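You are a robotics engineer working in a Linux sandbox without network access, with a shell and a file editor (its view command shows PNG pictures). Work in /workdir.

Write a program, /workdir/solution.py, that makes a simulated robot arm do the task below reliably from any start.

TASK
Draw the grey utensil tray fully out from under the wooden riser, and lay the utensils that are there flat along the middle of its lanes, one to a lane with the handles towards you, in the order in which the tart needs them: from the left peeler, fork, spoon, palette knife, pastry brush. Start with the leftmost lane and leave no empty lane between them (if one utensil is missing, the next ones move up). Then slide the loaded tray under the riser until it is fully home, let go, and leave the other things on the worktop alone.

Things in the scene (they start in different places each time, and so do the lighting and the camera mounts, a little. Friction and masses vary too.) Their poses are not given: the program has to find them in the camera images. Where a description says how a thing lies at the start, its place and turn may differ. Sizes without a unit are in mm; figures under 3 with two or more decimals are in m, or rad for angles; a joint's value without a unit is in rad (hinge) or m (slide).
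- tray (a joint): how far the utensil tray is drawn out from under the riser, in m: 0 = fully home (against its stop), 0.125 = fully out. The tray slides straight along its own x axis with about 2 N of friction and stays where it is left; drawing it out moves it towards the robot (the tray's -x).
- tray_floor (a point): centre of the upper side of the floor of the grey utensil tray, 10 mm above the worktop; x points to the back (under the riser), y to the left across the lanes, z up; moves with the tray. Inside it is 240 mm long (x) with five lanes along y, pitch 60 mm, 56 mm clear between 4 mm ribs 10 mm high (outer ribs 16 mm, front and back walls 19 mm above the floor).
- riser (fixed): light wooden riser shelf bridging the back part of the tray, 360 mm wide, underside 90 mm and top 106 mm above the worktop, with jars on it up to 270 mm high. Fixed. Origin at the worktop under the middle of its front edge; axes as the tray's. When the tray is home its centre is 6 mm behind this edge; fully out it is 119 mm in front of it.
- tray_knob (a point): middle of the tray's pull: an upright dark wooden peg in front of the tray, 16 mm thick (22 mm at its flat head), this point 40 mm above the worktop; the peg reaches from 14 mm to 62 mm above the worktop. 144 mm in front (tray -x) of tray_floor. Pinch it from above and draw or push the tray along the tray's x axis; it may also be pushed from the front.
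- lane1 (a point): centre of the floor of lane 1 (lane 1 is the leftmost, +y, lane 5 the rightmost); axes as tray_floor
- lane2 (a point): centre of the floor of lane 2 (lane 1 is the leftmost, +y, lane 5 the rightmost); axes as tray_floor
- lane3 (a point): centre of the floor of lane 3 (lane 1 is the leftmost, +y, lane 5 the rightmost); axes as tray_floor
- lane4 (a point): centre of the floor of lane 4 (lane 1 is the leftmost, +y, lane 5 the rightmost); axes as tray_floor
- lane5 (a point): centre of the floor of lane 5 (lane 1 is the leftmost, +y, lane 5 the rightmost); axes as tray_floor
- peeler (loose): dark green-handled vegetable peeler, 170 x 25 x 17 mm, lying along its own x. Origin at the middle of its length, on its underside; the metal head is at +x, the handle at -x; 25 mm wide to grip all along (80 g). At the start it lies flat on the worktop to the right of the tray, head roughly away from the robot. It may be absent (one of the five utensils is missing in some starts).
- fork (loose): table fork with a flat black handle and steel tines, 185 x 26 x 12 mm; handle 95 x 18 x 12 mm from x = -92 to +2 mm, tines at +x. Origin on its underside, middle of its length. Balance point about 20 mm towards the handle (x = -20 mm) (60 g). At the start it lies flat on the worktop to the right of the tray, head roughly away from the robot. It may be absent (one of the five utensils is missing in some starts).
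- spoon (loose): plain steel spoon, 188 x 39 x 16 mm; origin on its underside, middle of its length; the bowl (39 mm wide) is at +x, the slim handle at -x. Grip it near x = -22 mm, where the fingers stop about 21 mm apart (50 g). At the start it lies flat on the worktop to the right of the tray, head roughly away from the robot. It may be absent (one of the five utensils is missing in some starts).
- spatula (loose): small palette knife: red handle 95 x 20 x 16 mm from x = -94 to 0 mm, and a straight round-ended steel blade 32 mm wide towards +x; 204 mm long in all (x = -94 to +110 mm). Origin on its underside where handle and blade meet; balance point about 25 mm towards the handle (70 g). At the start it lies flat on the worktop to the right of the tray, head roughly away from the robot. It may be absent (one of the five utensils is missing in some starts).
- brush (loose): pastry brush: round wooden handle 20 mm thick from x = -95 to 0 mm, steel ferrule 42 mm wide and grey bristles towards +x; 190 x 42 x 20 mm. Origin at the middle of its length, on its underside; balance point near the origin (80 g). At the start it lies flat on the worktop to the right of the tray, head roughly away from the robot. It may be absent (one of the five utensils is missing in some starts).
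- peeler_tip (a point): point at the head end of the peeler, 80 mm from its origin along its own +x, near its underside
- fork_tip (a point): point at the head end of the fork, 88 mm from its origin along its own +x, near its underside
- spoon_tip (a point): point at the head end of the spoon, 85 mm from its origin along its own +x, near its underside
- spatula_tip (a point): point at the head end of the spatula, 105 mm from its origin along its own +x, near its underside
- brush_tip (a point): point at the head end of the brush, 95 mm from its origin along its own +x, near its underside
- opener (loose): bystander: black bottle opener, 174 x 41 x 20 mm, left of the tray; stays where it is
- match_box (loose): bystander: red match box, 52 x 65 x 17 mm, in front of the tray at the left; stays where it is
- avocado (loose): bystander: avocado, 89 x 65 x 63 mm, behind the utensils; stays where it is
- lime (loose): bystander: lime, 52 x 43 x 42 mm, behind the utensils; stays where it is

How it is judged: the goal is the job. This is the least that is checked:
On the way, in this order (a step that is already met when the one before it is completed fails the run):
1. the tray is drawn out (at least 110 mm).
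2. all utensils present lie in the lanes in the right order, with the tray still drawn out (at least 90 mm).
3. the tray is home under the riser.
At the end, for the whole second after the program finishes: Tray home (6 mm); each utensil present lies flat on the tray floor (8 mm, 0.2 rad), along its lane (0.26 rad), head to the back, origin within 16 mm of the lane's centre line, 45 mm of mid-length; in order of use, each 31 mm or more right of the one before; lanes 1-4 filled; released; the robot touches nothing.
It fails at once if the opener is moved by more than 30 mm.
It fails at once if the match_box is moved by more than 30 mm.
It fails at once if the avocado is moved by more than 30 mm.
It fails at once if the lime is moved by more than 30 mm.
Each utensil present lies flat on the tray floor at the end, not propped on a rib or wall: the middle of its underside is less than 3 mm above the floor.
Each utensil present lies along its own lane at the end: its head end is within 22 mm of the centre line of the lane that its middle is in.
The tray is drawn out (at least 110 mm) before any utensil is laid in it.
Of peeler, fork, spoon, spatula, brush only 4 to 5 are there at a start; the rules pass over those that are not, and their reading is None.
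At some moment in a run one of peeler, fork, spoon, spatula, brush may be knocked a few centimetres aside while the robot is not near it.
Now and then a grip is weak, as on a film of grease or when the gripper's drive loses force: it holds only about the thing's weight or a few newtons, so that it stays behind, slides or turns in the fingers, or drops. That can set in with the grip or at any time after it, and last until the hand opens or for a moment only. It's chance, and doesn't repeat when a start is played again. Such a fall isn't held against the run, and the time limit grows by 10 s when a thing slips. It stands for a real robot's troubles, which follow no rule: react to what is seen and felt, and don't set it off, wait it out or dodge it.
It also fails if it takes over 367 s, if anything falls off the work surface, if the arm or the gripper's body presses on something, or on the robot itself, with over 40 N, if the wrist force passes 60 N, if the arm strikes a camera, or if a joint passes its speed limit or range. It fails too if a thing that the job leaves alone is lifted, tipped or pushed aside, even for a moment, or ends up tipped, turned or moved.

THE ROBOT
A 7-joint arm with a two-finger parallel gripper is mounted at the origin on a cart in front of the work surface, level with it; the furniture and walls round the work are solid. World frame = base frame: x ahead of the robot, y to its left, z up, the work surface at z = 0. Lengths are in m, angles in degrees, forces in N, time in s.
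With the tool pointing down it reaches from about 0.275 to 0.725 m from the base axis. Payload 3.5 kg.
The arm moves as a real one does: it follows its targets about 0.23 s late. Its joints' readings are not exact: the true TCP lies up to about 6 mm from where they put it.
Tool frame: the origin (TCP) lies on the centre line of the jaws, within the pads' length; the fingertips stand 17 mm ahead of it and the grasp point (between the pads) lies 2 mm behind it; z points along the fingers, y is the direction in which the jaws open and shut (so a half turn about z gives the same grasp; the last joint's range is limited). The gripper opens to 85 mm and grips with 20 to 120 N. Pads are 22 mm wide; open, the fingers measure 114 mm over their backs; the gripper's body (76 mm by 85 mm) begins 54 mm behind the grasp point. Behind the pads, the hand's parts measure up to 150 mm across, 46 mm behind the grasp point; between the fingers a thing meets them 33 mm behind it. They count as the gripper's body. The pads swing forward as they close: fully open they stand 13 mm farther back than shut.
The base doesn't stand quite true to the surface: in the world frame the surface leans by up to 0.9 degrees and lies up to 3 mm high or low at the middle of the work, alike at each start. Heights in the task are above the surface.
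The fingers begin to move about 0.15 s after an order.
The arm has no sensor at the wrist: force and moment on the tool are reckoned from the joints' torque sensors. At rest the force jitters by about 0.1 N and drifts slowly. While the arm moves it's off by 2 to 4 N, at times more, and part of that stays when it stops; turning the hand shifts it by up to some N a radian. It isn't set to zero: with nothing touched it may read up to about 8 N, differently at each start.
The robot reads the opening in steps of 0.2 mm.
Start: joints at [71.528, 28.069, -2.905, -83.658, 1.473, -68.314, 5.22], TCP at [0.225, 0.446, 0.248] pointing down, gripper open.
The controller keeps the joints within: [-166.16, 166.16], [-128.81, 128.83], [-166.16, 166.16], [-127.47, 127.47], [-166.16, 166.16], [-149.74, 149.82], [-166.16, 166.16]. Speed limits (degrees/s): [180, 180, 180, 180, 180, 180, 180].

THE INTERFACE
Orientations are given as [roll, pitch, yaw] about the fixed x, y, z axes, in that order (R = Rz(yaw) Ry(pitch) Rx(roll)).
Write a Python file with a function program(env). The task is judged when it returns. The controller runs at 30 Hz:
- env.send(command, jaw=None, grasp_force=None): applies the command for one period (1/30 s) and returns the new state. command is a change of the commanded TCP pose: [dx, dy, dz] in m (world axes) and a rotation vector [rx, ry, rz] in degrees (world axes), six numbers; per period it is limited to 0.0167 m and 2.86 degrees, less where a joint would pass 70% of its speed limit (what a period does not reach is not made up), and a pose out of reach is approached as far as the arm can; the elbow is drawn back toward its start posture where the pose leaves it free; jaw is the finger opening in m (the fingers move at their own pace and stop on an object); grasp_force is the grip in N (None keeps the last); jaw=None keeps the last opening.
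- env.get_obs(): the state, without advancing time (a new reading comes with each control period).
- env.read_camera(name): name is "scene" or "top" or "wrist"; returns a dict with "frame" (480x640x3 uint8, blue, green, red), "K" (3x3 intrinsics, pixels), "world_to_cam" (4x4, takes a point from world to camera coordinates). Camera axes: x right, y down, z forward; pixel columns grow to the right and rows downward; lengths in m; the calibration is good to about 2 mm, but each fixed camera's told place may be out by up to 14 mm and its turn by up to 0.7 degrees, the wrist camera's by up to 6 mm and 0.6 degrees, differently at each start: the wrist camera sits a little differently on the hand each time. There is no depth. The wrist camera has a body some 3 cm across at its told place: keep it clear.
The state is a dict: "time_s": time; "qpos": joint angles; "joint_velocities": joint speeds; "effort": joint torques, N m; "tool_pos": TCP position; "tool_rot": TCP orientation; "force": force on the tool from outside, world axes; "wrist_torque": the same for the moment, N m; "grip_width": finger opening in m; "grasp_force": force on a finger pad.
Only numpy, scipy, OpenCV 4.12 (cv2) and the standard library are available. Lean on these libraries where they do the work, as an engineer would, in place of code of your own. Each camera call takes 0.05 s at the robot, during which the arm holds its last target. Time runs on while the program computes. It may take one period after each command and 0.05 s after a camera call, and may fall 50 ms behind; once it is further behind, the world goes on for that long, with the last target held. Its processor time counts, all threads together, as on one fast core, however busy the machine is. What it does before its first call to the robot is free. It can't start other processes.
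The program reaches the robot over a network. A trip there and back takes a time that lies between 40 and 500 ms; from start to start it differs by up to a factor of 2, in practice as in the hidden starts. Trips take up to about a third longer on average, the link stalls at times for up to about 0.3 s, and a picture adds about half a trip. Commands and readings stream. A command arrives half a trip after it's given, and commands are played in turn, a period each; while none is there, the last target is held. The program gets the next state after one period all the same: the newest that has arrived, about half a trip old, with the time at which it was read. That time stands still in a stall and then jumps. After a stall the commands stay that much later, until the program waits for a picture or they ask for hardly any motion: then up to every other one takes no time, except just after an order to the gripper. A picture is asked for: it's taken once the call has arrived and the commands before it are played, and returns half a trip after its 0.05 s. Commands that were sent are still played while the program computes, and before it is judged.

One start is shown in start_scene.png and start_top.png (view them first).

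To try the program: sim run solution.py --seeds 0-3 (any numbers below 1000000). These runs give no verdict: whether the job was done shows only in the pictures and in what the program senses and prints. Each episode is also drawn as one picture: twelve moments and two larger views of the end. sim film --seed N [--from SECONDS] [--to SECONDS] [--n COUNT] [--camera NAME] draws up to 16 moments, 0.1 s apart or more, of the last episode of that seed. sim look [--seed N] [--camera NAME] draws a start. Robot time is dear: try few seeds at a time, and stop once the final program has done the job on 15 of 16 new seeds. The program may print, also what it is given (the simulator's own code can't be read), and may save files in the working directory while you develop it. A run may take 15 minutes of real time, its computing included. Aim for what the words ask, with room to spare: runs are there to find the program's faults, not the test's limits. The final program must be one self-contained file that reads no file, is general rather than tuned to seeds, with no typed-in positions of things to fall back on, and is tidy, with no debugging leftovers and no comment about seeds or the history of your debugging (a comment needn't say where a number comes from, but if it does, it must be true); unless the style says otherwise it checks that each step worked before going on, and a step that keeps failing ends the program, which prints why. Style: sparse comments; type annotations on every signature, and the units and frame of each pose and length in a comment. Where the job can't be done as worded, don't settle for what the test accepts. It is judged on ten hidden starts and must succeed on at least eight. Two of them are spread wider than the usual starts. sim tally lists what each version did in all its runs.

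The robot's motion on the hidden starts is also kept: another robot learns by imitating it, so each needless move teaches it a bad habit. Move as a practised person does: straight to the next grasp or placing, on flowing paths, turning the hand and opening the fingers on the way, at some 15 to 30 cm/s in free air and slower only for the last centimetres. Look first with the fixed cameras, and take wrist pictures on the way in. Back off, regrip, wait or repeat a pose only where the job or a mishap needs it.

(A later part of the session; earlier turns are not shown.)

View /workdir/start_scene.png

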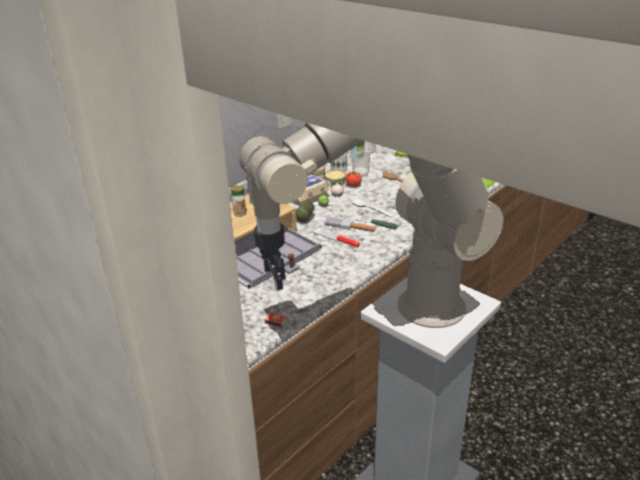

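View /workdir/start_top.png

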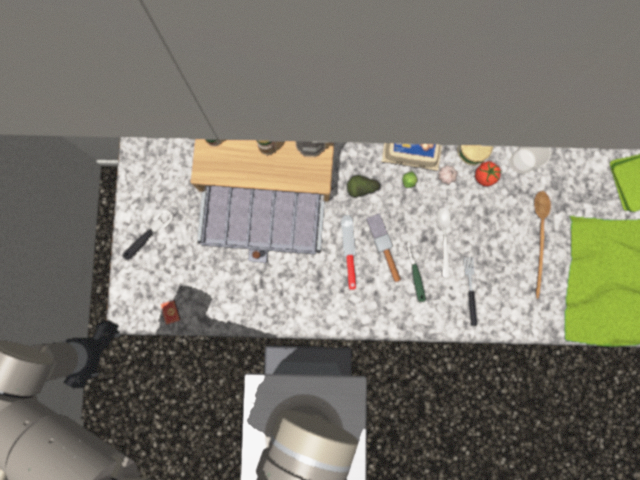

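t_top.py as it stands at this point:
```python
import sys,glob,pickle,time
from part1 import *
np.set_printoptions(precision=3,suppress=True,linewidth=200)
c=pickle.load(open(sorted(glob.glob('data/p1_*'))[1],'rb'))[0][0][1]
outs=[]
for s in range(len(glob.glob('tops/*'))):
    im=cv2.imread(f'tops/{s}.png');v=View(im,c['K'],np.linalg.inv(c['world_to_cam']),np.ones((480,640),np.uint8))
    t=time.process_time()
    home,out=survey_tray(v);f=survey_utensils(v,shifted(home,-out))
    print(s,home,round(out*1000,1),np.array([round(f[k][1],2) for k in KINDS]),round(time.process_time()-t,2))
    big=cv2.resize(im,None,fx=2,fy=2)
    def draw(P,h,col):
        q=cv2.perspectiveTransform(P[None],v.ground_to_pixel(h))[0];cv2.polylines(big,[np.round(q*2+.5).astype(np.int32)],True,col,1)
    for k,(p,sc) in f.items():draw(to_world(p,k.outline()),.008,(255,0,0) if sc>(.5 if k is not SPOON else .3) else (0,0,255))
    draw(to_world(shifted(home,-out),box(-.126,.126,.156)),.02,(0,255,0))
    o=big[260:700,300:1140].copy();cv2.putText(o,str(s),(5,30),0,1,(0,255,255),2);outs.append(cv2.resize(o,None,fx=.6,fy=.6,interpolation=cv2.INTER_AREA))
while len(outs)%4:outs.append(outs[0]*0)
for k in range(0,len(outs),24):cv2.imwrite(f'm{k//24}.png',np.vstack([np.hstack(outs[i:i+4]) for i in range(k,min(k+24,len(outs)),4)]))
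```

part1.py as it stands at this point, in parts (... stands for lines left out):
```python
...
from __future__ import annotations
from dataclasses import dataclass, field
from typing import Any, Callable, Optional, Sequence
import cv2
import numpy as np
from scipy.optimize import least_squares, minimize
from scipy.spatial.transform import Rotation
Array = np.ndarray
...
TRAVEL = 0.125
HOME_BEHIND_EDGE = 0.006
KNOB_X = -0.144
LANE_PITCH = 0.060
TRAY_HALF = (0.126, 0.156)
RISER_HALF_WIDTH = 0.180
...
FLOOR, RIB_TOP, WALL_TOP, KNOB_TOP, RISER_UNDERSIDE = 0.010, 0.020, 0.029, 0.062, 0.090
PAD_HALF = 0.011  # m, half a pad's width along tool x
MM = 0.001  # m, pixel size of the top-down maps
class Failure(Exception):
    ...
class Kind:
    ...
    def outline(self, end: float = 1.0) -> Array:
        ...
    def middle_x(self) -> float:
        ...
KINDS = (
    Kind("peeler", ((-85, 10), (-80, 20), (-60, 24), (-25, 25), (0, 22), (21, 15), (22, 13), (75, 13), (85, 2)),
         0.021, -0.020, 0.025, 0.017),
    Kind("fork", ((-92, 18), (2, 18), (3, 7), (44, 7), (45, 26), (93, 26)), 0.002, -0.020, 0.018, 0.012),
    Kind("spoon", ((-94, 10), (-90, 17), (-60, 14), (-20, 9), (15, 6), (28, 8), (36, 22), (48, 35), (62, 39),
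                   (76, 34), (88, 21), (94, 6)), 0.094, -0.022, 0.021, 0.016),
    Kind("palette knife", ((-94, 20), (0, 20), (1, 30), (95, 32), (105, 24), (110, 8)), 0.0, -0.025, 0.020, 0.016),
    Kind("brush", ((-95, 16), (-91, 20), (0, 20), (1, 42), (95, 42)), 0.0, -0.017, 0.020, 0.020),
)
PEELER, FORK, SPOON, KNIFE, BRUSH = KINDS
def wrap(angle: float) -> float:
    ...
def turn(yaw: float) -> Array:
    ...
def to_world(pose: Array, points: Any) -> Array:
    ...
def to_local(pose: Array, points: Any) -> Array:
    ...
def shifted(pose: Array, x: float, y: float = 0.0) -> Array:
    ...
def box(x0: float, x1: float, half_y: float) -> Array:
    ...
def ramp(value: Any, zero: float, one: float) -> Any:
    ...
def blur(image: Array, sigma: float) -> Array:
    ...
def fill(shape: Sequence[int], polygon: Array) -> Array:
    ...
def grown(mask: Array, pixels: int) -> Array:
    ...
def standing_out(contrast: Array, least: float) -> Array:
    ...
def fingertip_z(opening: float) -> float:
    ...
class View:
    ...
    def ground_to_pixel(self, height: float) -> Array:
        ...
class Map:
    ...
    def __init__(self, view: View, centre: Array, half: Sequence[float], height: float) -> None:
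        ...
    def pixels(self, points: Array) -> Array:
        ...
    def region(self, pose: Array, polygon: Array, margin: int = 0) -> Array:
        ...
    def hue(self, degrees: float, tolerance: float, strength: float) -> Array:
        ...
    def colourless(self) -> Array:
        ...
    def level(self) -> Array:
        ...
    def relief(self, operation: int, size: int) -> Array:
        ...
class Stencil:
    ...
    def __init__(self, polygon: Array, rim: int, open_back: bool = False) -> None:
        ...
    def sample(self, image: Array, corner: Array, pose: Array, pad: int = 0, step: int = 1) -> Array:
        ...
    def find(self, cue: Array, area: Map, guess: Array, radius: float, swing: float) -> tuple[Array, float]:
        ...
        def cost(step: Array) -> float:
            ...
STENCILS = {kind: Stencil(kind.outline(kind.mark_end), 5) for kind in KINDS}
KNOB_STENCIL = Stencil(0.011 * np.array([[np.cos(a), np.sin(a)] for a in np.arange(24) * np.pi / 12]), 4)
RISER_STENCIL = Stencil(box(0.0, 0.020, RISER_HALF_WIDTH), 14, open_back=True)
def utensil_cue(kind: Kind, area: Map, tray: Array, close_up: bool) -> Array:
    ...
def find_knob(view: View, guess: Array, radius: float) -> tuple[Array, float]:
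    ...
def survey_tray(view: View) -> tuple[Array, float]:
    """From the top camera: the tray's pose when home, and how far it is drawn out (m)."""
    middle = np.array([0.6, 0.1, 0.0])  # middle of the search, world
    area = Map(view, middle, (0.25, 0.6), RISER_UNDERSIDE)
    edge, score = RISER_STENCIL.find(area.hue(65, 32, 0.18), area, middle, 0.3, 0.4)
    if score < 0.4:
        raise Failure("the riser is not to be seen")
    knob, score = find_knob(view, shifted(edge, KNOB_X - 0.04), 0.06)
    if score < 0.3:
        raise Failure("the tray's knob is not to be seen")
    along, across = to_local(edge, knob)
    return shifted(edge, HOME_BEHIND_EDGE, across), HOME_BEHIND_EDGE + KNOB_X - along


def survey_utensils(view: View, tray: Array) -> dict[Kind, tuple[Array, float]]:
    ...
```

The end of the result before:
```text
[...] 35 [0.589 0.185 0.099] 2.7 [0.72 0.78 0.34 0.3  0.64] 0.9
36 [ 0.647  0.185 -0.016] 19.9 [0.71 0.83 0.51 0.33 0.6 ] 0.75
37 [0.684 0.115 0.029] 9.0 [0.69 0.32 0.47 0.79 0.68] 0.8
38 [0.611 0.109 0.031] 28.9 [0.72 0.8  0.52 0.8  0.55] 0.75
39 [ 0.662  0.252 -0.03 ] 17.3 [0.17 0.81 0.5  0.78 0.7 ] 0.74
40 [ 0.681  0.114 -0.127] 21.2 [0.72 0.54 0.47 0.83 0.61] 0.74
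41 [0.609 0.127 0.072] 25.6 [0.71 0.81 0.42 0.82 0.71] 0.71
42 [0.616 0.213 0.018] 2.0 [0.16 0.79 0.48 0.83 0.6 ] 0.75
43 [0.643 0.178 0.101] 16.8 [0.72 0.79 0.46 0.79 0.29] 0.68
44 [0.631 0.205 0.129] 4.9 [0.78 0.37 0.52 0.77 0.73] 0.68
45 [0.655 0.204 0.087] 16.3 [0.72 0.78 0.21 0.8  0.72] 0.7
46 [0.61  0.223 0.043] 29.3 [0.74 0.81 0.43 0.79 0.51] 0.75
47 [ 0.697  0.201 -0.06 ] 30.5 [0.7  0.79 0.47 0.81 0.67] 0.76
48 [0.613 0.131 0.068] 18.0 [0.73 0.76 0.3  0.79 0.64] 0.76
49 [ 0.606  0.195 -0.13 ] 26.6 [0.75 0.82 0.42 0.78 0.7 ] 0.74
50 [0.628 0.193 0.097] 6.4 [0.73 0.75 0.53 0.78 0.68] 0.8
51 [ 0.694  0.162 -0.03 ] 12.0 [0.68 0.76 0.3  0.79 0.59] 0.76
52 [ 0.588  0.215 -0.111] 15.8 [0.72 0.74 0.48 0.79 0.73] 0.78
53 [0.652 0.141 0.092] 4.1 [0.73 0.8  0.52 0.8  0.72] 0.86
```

```bash
cd /workdir; sed -i 's/area.hue(65, 32, 0.18)/area.hue(72, 45, 0.18)/' part1.py; cat > t_top2.py <<'E'
import sys,glob,pickle,time
from part1 import *
np.set_printoptions(precision=3,suppress=True,linewidth=200)
c=pickle.load(open(sorted(glob.glob('data/p1_*'))[1],'rb'))[0][0][1]
outs=[]
for a in sys.argv[1:]:
    s,k=map(int,a.split(':'));k=KINDS[k]
    im=cv2.imread(f'tops/{s}.png');v=View(im,c['K'],np.linalg.inv(c['world_to_cam']),np.ones((480,640),np.uint8))
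    home,out=survey_tray(v);tr=shifted(home,-out);f=survey_utensils(v,tr)
    area=Map(v,np.array([0.45,tr[1]-.36]),(.28,.42),.008)
    pic=cv2.warpPerspective(im,area.to_pixel,area.light.shape[::-1],flags=cv2.WARP_INVERSE_MAP|1)
    cue=cv2.cvtColor(np.uint8(utensil_cue(k,area,tr,False)*255),cv2.COLOR_GRAY2BGR)
    cv2.polylines(cue,[np.int32(area.pixels(to_world(f[k][0],k.outline())))],True,(0,0,255),1)
    o=np.hstack([np.ascontiguousarray(i.transpose(1,0,2)[::-1,::-1]) for i in (pic,cue)])[50:500];cv2.putText(o,f'{a} {f[k][1]:.2f} out {out*1000:.1f}',(5,30),0,1,(0,255,255),2)
    outs.append(cv2.resize(o,None,fx=.6,fy=.6,interpolation=cv2.INTER_AREA))
if len(outs)%2:outs.append(outs[0]*0)
cv2.imwrite('m.png',np.vstack([np.hstack(outs[i:i+2]) for i in range(0,len(outs),2)]))
E
python3 t_top2.py 1:1 40:1 20:1 38:4 2:2 15:2 20:2 24:2 30:2 35:2 48:2 51:2
```

View /workdir/m.png

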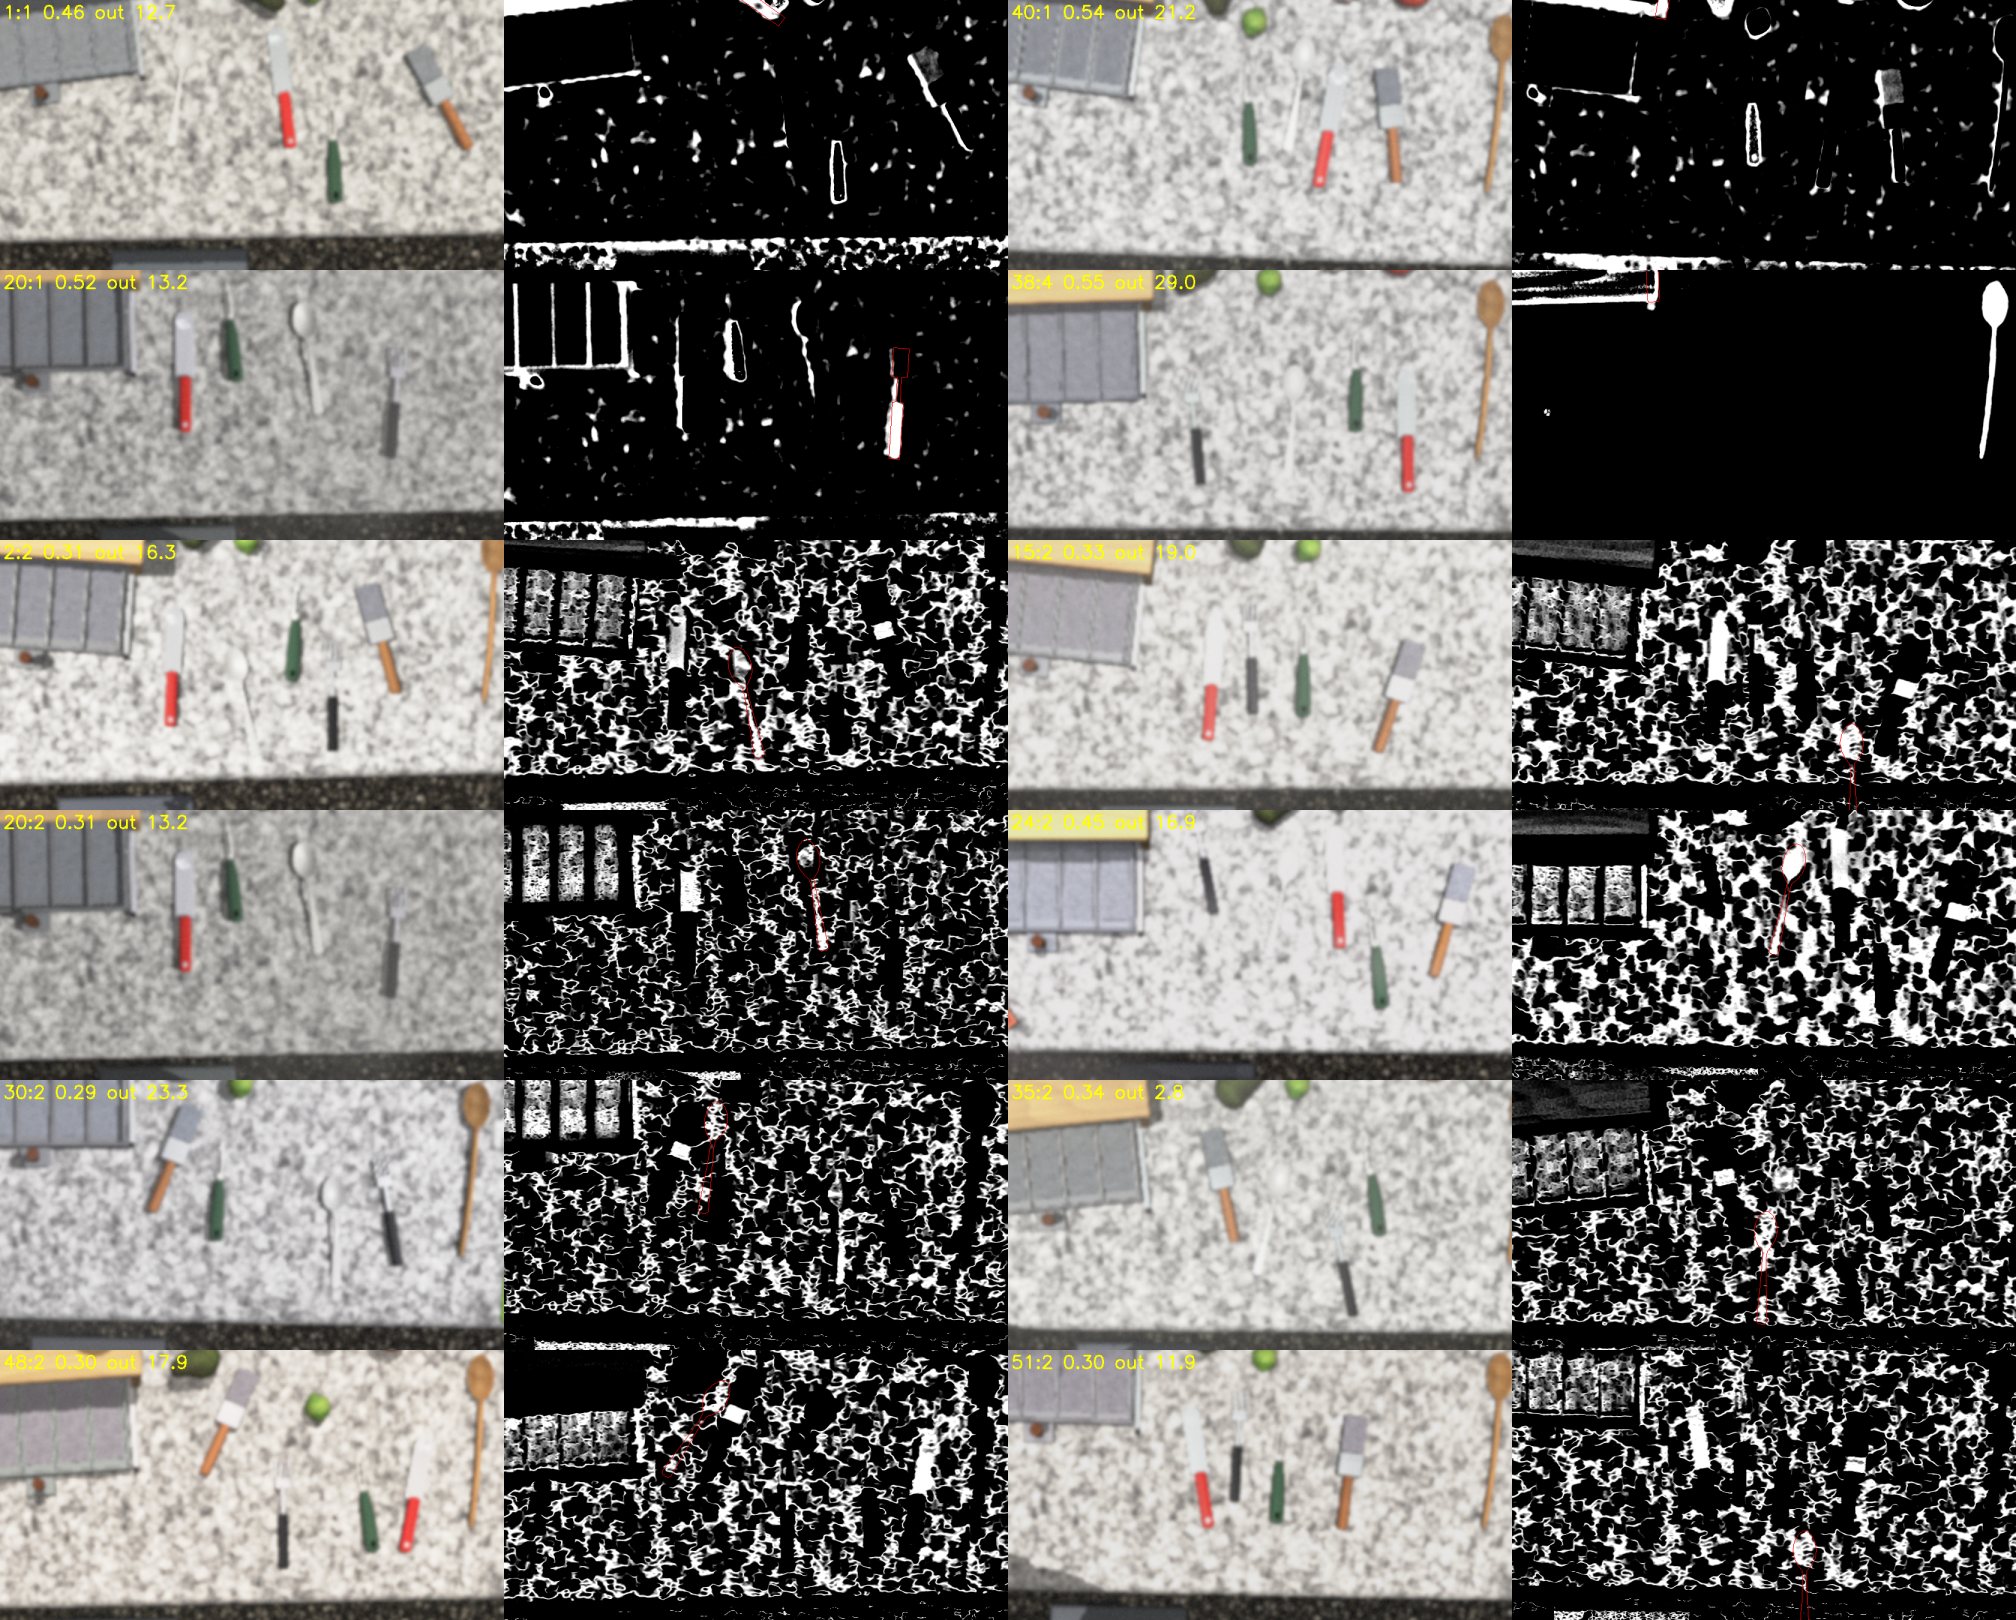

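```bash
cd /workdir; cat > t_sp.py <<'E'
import sys,glob,pickle,time,os
from part1 import *
np.set_printoptions(precision=2,suppress=True,linewidth=200)
c=pickle.load(open(sorted(glob.glob('data/p1_*'))[1],'rb'))[0][0][1]
def feats(s):
    im=cv2.imread(f'tops/{s}.png');v=View(im,c['K'],np.linalg.inv(c['world_to_cam']),np.ones((480,640),np.uint8))
    home,out=survey_tray(v);tr=shifted(home,-out);f=survey_utensils(v,tr)
    area=Map(v,np.array([0.45,tr[1]-.36]),(.28,.42),.008)
    level=area.level()
    free=(level>np.percentile(level,70)-.45)&~area.region(tr,box(-TRAY_HALF[0],1,.18),10)&(area.colourless()>.5)
    for k in (KNIFE,PEELER,BRUSH,FORK):
        if f[k][1]>.58:free&=~area.region(f[k][0],k.outline(),2)
    return im,v,area,level,free,f
def score(area,level,free,wb,ws,wbb,wsb):
    L=blur(area.light,1.0);gx=cv2.Sobel(L,-1,1,0,scale=1/8);gy=cv2.Sobel(L,-1,0,1,scale=1/8)
    h=lambda a:cv2.resize(a.astype(np.float32),None,fx=.5,fy=.5,interpolation=cv2.INTER_AREA)
    gx,gy,br,fr=h(gx),h(gy),h(L-level),h(free)
    g0=np.median(np.abs(gx[fr>.9]));b0=np.median(np.abs(br[fr>.9]))
    best=[]
    for yaw in np.arange(-.72,.73,.06):
        sl=np.abs(gx*np.float32(np.cos(yaw))+gy*np.float32(np.sin(yaw)))
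        S=(ramp(sl/g0,1.2,0)-.3)*fr-(1-fr)*.5;B=(ramp(br/b0,-1.5,1.0)-.55)*fr-(1-fr)*.5
        o=SPOON.outline();P=np.array([0,0,yaw])
        def T(poly):
            m=cv2.resize(fill((440,440),to_world(P,poly)/MM*2+219.5).astype(np.float32),None,fx=.25,fy=.25,interpolation=cv2.INTER_AREA);return m/m.sum()
        hd=T(SPOON.outline(.028));bw=T(o[np.abs(o[:,0])>=.028][o[np.abs(o[:,0])>=.028][:,0]>0]*[1,.85])
        R=cv2.filter2D((ws*S+wb*B).astype(np.float32),-1,hd,borderType=cv2.BORDER_REPLICATE)+cv2.filter2D((wsb*S+wbb*B).astype(np.float32),-1,bw,borderType=cv2.BORDER_REPLICATE)
        best.append(R)
    best=np.array(best);M=best.max(0);i,j=np.unravel_index(M.argmax(),M.shape);s1=M[i,j]
    yaw=-.72+.06*best[:,i,j].argmax();p=np.r_[area.corner+np.array([j,i])*.002,yaw]
    M[max(0,i-12):i+13,max(0,j-45):j+46]=-9
    return p,s1,M.max()
if __name__=='__main__':
  N=len(glob.glob('tops/*'));outs=[]
  for s in range(N):
    im,v,area,level,free,f=feats(s)
    r=[score(area,level,free,*w) for w in ((.5,1,.4,.4),(0,1,0,.4),(.5,1,.5,0),(.3,1,.3,.7))]
    print(s,int(min(f[k][1] for k in KINDS if k is not SPOON)<.58),r[0][0],*[np.array(x[1:]) for x in r])
E
python3 t_sp.py
```

```text
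0 0 [ 0.55 -0.2   0.12] [0.87 0.64] [0.5  0.43] [0.78 0.59] [0.84 0.75]
1 1 [ 0.54  0.02 -0.12] [0.87 0.77] [0.55 0.45] [0.75 0.62] [0.88 0.8 ]
2 0 [ 0.39 -0.2   0.24] [0.8  0.75] [0.51 0.48] [0.73 0.6 ] [0.84 0.81]
3 0 [ 0.46 -0.3  -0.12] [0.93 0.71] [0.6  0.43] [0.86 0.57] [0.88 0.78]
4 0 [ 0.52 -0.26  0.18] [0.89 0.69] [0.57 0.41] [0.77 0.63] [0.9  0.73]
5 0 [ 0.73 -0.4   0.06] [0.8  0.79] [0.54 0.48] [0.68 0.66] [0.82 0.81]
6 1 [ 0.48 -0.42 -0.24] [0.87 0.79] [0.54 0.47] [0.76 0.67] [0.87 0.8 ]
7 1 [ 0.5  -0.15  0.18] [0.84 0.7 ] [0.52 0.41] [0.75 0.64] [0.82 0.78]
8 0 [ 0.5  -0.41 -0.06] [0.9  0.75] [0.56 0.41] [0.81 0.64] [0.89 0.77]
9 0 [ 0.51 -0.39 -0.12] [0.92 0.75] [0.6  0.48] [0.8  0.62] [0.93 0.77]
10 0 [ 0.73 -0.38  0.06] [0.68 0.64] [0.51 0.47] [0.67 0.61] [0.75 0.69]
11 0 [ 0.36 -0.36  0.  ] [0.78 0.76] [0.53 0.49] [0.72 0.57] [0.9  0.75]
12 0 [ 0.47 -0.43 -0.12] [0.9  0.69] [0.55 0.45] [0.79 0.56] [0.89 0.74]
13 1 [ 0.4  -0.23  0.  ] [0.94 0.76] [0.59 0.45] [0.85 0.61] [0.92 0.79]
14 0 [ 0.51 -0.09 -0.12] [0.88 0.73] [0.51 0.41] [0.81 0.57] [0.83 0.8 ]
15 0 [ 0.73 -0.42  0.12] [0.82 0.74] [0.5  0.47] [0.63 0.62] [0.91 0.77]
16 0 [ 0.42 -0.19  0.06] [0.92 0.83] [0.59 0.49] [0.8  0.62] [0.92 0.91]
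17 0 [ 0.58 -0.08  0.06] [0.9  0.84] [0.53 0.51] [0.82 0.65] [0.92 0.86]
18 0 [ 0.73 -0.42  0.06] [0.7 0.6] [0.42 0.34] [0.58 0.56] [0.72 0.63]
19 1 [ 0.52 -0.06 -0.06] [0.9  0.74] [0.56 0.41] [0.83 0.6 ] [0.87 0.78]
20 1 [ 0.54 -0.22  0.12] [0.7  0.65] [0.46 0.44] [0.66 0.51] [0.75 0.64]
21 1 [ 0.44 -0.39 -0.18] [0.95 0.79] [0.62 0.5 ] [0.83 0.57] [0.95 0.9 ]
22 1 [ 0.55 -0.27 -0.06] [0.9  0.72] [0.56 0.48] [0.8  0.62] [0.89 0.84]
23 1 [ 0.58 -0.22 -0.06] [0.82 0.62] [0.48 0.47] [0.8  0.51] [0.74 0.74]
24 0 [ 0.67 -0.2  -0.3 ] [0.88 0.82] [0.54 0.52] [0.86 0.69] [0.9  0.87]
25 0 [ 0.73 -0.04  0.18] [0.71 0.62] [0.48 0.42] [0.57 0.56] [0.76 0.67]
26 0 [ 0.46 -0.29  0.  ] [0.87 0.67] [0.56 0.42] [0.8  0.58] [0.84 0.74]
27 1 [ 0.49 -0.42  0.  ] [0.8  0.75] [0.51 0.43] [0.71 0.66] [0.8  0.79]
28 0 [ 0.5  -0.24 -0.12] [0.99 0.75] [0.62 0.44] [0.87 0.67] [0.98 0.8 ]
29 1 [ 0.45 -0.39  0.12] [0.89 0.67] [0.54 0.43] [0.8  0.55] [0.88 0.78]
30 1 [ 0.43 -0.39  0.  ] [0.75 0.72] [0.53 0.39] [0.68 0.6 ] [0.77 0.74]
31 0 [ 0.43 -0.46 -0.12] [0.84 0.78] [0.52 0.48] [0.76 0.67] [0.82 0.78]
32 0 [ 0.45 -0.19 -0.24] [0.82 0.76] [0.55 0.46] [0.72 0.69] [0.86 0.8 ]
33 1 [ 0.47 -0.21  0.06] [0.86 0.67] [0.6  0.42] [0.73 0.69] [0.9 0.7]
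34 1 [ 0.73 -0.22 -0.06] [0.81 0.79] [0.49 0.48] [0.68 0.63] [0.88 0.8 ]
35 1 [ 0.45 -0.19 -0.24] [0.84 0.67] [0.53 0.4 ] [0.77 0.63] [0.82 0.69]
36 1 [ 0.46 -0.3  -0.12] [0.86 0.68] [0.57 0.5 ] [0.73 0.65] [0.89 0.66]
37 1 [ 0.45 -0.24 -0.12] [0.86 0.65] [0.56 0.42] [0.75 0.55] [0.85 0.69]
38 1 [ 0.42 -0.31 -0.06] [0.88 0.65] [0.56 0.38] [0.79 0.63] [0.87 0.65]
39 1 [ 0.49 -0.29  0.  ] [0.91 0.87] [0.58 0.49] [0.81 0.68] [0.92 0.9 ]
40 1 [ 0.53 -0.31 -0.18] [0.88 0.63] [0.55 0.39] [0.81 0.62] [0.85 0.63]
41 0 [ 0.46 -0.14  0.18] [0.83 0.64] [0.48 0.42] [0.75 0.54] [0.81 0.72]
42 1 [ 0.46 -0.23  0.  ] [0.87 0.78] [0.56 0.45] [0.78 0.64] [0.85 0.8 ]
43 1 [ 0.45 -0.08 -0.06] [0.88 0.81] [0.56 0.49] [0.78 0.67] [0.87 0.86]
44 1 [ 0.54 -0.36  0.12] [0.87 0.75] [0.57 0.44] [0.75 0.62] [0.88 0.76]
45 0 [ 0.72 -0.4   0.12] [0.68 0.66] [0.43 0.4 ] [0.58 0.57] [0.7  0.65]
46 1 [ 0.56 -0.05 -0.18] [0.89 0.86] [0.56 0.51] [0.81 0.69] [0.91 0.88]
47 0 [ 0.53 -0.37 -0.06] [0.86 0.69] [0.52 0.42] [0.78 0.54] [0.84 0.77]
48 0 [ 0.73 -0.39  0.24] [0.67 0.64] [0.39 0.38] [0.61 0.59] [0.68 0.63]
49 0 [ 0.51 -0.21 -0.12] [0.88 0.66] [0.55 0.44] [0.8  0.52] [0.85 0.7 ]
50 0 [ 0.47 -0.03  0.  ] [0.85 0.61] [0.57 0.4 ] [0.76 0.61] [0.86 0.66]
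51 0 [ 0.73 -0.06 -0.18] [0.78 0.76] [0.46 0.45] [0.61 0.58] [0.86 0.81]
52 0 [ 0.44 -0.39  0.  ] [0.8  0.65] [0.52 0.48] [0.7  0.58] [0.79 0.75]
53 0 [ 0.38 -0.32  0.12] [0.92 0.76] [0.57 0.4 ] [0.81 0.67] [0.91 0.76]
54 0 [ 0.53 -0.15  0.12] [0.85 0.7 ] [0.52 0.42] [0.76 0.65] [0.83 0.79]
55 1 [ 0.39 -0.33  0.  ] [0.79 0.73] [0.48 0.42] [0.72 0.56] [0.79 0.76]
56 0 [ 0.72 -0.52 -0.36] [0.73 0.72] [0.44 0.44] [0.58 0.56] [0.85 0.75]
57 1 [ 0.55 -0.23 -0.18] [0.86 0.68] [0.51 0.42] [0.79 0.52] [0.82 0.75]
58 1 [ 0.41 -0.41  0.18] [0.76 0.66] [0.44 0.41] [0.7  0.52] [0.72 0.72]
59 0 [ 0.51 -0.05 -0.12] [0.91 0.72] [0.6  0.41] [0.8  0.64] [0.92 0.7 ]
60 1 [ 0.51 -0.11  0.  ] [0.93 0.77] [0.59 0.44] [0.85 0.61] [0.91 0.81]
61 0 [ 0.44 -0.45 -0.24] [0.8  0.73] [0.51 0.45] [0.7 0.6] [0.83 0.81]
62 0 [ 0.41 -0.24  0.  ] [0.83 0.73] [0.57 0.43] [0.73 0.66] [0.85 0.7 ]
63 0 [ 0.45 -0.44  0.  ] [0.88 0.58] [0.58 0.46] [0.79 0.56] [0.86 0.68]
64 0 [ 0.4  -0.49 -0.06] [0.81 0.75] [0.55 0.45] [0.7  0.68] [0.83 0.73]
65 0 [ 0.49 -0.39  0.06] [0.79 0.64] [0.55 0.37] [0.69 0.62] [0.79 0.62]
66 1 [ 0.5  -0.09 -0.18] [0.86 0.75] [0.53 0.41] [0.78 0.6 ] [0.84 0.79]
67 0 [ 0.47 -0.46 -0.12] [0.87 0.75] [0.53 0.41] [0.78 0.58] [0.85 0.81]
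68 1 [ 0.73 -0.17  0.  ] [0.68 0.68] [0.42 0.41] [0.65 0.63] [0.72 0.7 ]
69 1 [ 0.45 -0.39  0.12] [0.76 0.72] [0.44 0.41] [0.72 0.56] [0.8  0.72]
70 0 [ 0.41 -0.37  0.06] [0.76 0.72] [0.46 0.4 ] [0.72 0.66] [0.76 0.74]
```

```bash
cd /workdir; cat > t_sp2.py <<'E'
from t_sp import *
from scipy.ndimage import maximum_filter
from multiprocessing import Pool
o=SPOON.outline();HD=SPOON.outline(.028);BW=o[o[:,0]>=.028]*[1,.85]
def T(poly,yaw,ring=False):
    m=fill((440,440),to_world(np.array([0,0,yaw]),poly)/MM*2+219.5)
    if ring:m=grown(m,14)-grown(m,4)
    m=cv2.resize(m.astype(np.float32),None,fx=.25,fy=.25,interpolation=cv2.INTER_AREA);return m/m.sum()
YAW=np.arange(-.66,.67,.03)
TS=[[T(HD,y),T(BW,y),T(HD,y,True),T(BW,y,True)] for y in YAW]
def run(s):
    im,v,area,level,free,f=feats(s)
    L=blur(area.light,1.0);gx=cv2.Sobel(L,-1,1,0,scale=1/8);gy=cv2.Sobel(L,-1,0,1,scale=1/8)
    h=lambda a:cv2.resize(a.astype(np.float32),None,fx=.5,fy=.5,interpolation=cv2.INTER_AREA)
    gx,gy,br,fr=h(gx),h(gy),h(L-level),h(free)
    g0=np.median(np.abs(gx[fr>.9]));b0=np.median(np.abs(br[fr>.9]))
    F=[]
    for yaw,ts in zip(YAW,TS):
        sl=np.abs(gx*np.float32(np.cos(yaw))+gy*np.float32(np.sin(yaw)))
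        C=[(ramp(sl/g0,2,0)-.5)*fr,(ramp(br/b0,-1.5,1.0)-.55)*fr]
        f2=lambda c,t:cv2.filter2D(c.astype(np.float32),-1,t,borderType=cv2.BORDER_CONSTANT)
        F.append([f2(c,t) for c in C for t in ts])
    F=np.array(F).transpose(0,2,3,1)
    R=F@np.array([1,.2,0,0,.5,.5,0,0],np.float32)
    pk=np.argwhere((R==maximum_filter(R,(5,5,9))));pk=pk[np.argsort(-R[tuple(pk.T)])[:150]]
    return np.c_[area.corner+pk[:,[2,1]]*.002,YAW[pk[:,0]]],F[tuple(pk.T)],R[tuple(pk.T)]
if __name__=='__main__':
    N=len(glob.glob('tops/*'));res=Pool(3).map(run,range(N));pickle.dump(res,open('sp.pkl','wb'))
    outs=[]
    for s,(P,F,R) in enumerate(res):
        im=cv2.imread(f'tops/{s}.png');v=View(im,c['K'],np.linalg.inv(c['world_to_cam']),None)
        A=np.eye(3);A[:2,:2]=turn(P[0,2])@np.array([[0,-MM],[-MM,0]]);A[:2,2]=to_world(P[0],[.12,.05])
        w=cv2.warpPerspective(im,v.ground_to_pixel(.008)@A,(100,240),flags=cv2.WARP_INVERSE_MAP|2)
        w=cv2.normalize(w,None,-60,255,cv2.NORM_MINMAX)
        cv2.putText(w,f'{s} {R[0]:.2f}',(2,14),0,.5,(0,0,255),2);outs.append(w)
    while len(outs)%18:outs.append(w*0)
    cv2.imwrite('m.png',np.vstack([np.hstack(outs[i:i+18]) for i in range(0,len(outs),18)]))
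E
sleep 150; ls tops | wc -l; python3 t_sp2.py
```

View /workdir/m.png

```text
100
```

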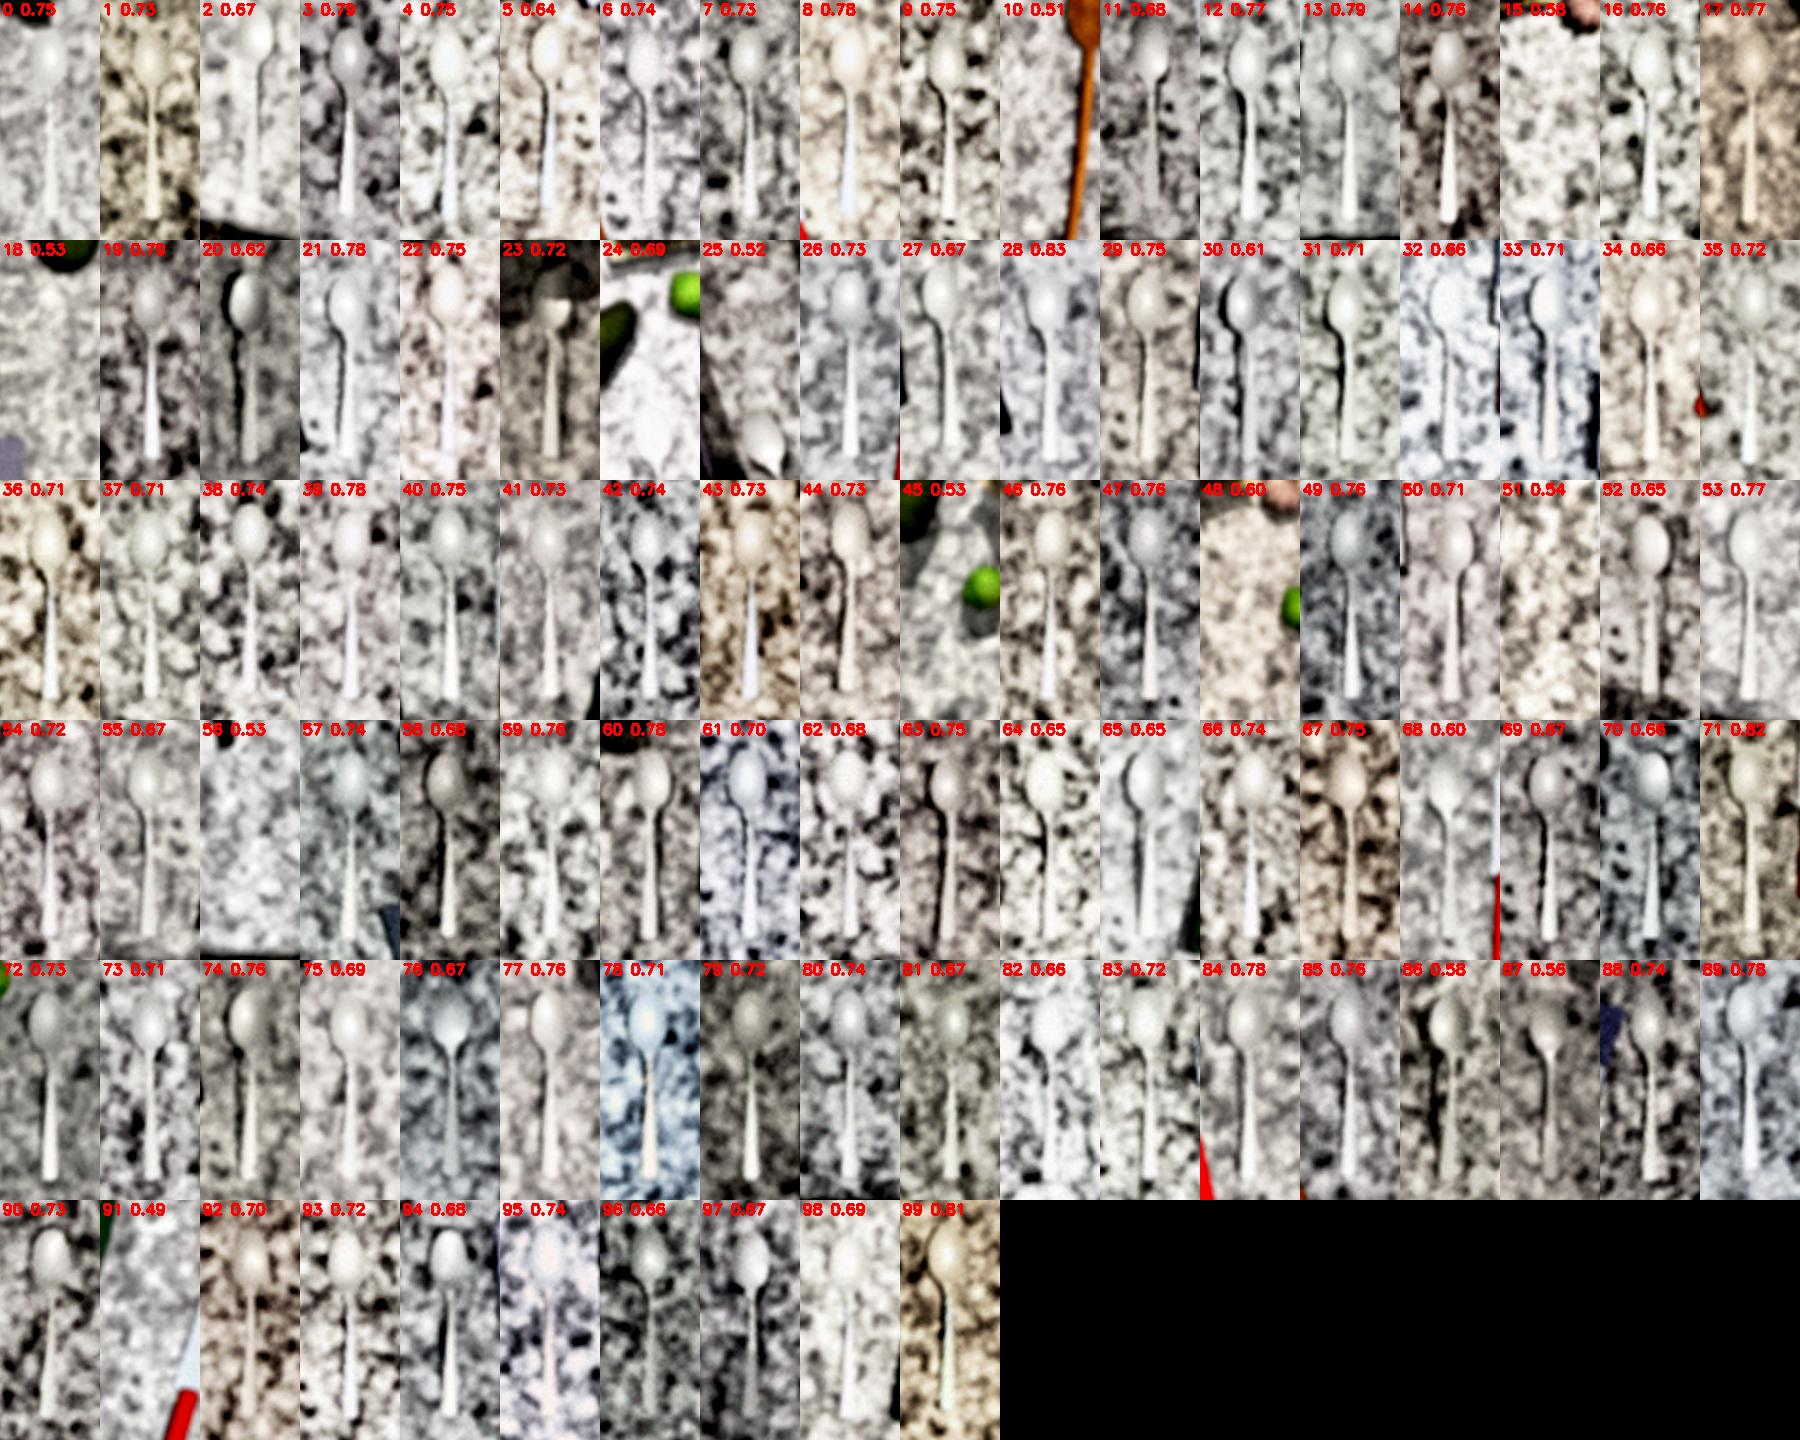

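```bash
cd /workdir; cat > t_sp3.py <<'E'
import pickle,numpy as np
from part1 import *
np.set_printoptions(precision=2,suppress=True,linewidth=200)
res=pickle.load(open('sp.pkl','rb'));absent={10,15,18,45,48,51,56,91}
pos=[];neg=[];truth={}
for s,(P,F,R) in enumerate(res):
    if s in absent:neg+=list(F);continue
    i=0
    if s in(24,25):
        g=to_world(P[0],[-.145,0]);i=np.linalg.norm(P[:,:2]-g,axis=1).argmin();print(s,i,P[i],g,R[i])
    truth[s]=P[i];pos.append(F[i]);l=to_local(P[i],P[:,:2]);neg+=list(F[(abs(l[:,0])>.03)|(abs(l[:,1])>.015)])
pos=np.array(pos);neg=np.array(neg);print(pos.mean(0),pos.std(0),neg.mean(0),neg.std(0),sep='\n')
for m in (np.ones(8),np.array([1,1,1,1,1,1,0,0]),np.array([1,1,1,0,1,1,1,0])):
  f=lambda w:10*np.logaddexp(0,-(pos@(w[:8]*m)+w[8])).sum()+np.logaddexp(0,neg@(w[:8]*m)+w[8]).sum()+.01*(w[:8]**2).sum()
  w=minimize(f,np.zeros(9)).x;w=w/w[0];print(w);w=w[:8]*m
  print(np.sort(pos@w)[:10],np.sort(neg@w)[::-1][:10],[round((res[s][1]@w).max(),2) for s in absent])
  print([s for s in truth if np.linalg.norm(res[s][0][(res[s][1]@w).argmax(),:2]-truth[s][:2])>.02])
E
python3 t_sp3.py
```

```text
24 7 [ 0.52 -0.15  0.57] [ 0.52 -0.14] 0.57583904
25 1 [ 0.46 -0.    0.  ] [0.46 0.04] 0.51070476
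[ 0.31  0.24 -0.01 -0.01  0.37  0.34 -0.07 -0.05]
[0.03 0.06 0.05 0.07 0.04 0.06 0.07 0.09]
[ 0.11  0.04 -0.03 -0.04  0.24  0.2   0.09  0.04]
[0.06 0.08 0.05 0.06 0.08 0.11 0.08 0.09]
[ 1.    0.58  0.06 -0.32  0.5   0.26 -0.69 -0.23 -0.57]
[0.53 0.59 0.62 0.63 0.66 0.67 0.67 0.68 0.68 0.68] [0.61 0.59 0.58 0.57 0.56 0.56 0.54 0.54 0.53 0.53] [np.float64(0.44), np.float64(0.38), np.float64(0.47), np.float64(0.47), np.float64(0.46), np.float64(0.45), np.float64(0.44), np.float64(0.44)]
[]
[ 1.    0.5  -0.37 -0.34  0.25  0.22  0.    0.   -0.49]
[0.48 0.48 0.49 0.5  0.51 0.52 0.53 0.53 0.54 0.54] [0.56 0.54 0.53 0.53 0.53 0.51 0.5  0.5  0.5  0.5 ] [np.float64(0.42), np.float64(0.38), np.float64(0.46), np.float64(0.47), np.float64(0.43), np.float64(0.44), np.float64(0.46), np.float64(0.38)]
[]
[ 1.    0.42  0.05  0.    0.58  0.31 -0.76  0.   -0.58]
[0.49 0.58 0.62 0.67 0.67 0.68 0.68 0.7  0.7  0.71] [0.65 0.61 0.59 0.59 0.58 0.57 0.56 0.55 0.55 0.55] [np.float64(0.43), np.float64(0.42), np.float64(0.49), np.float64(0.48), np.float64(0.46), np.float64(0.46), np.float64(0.45), np.float64(0.42)]
[]
```

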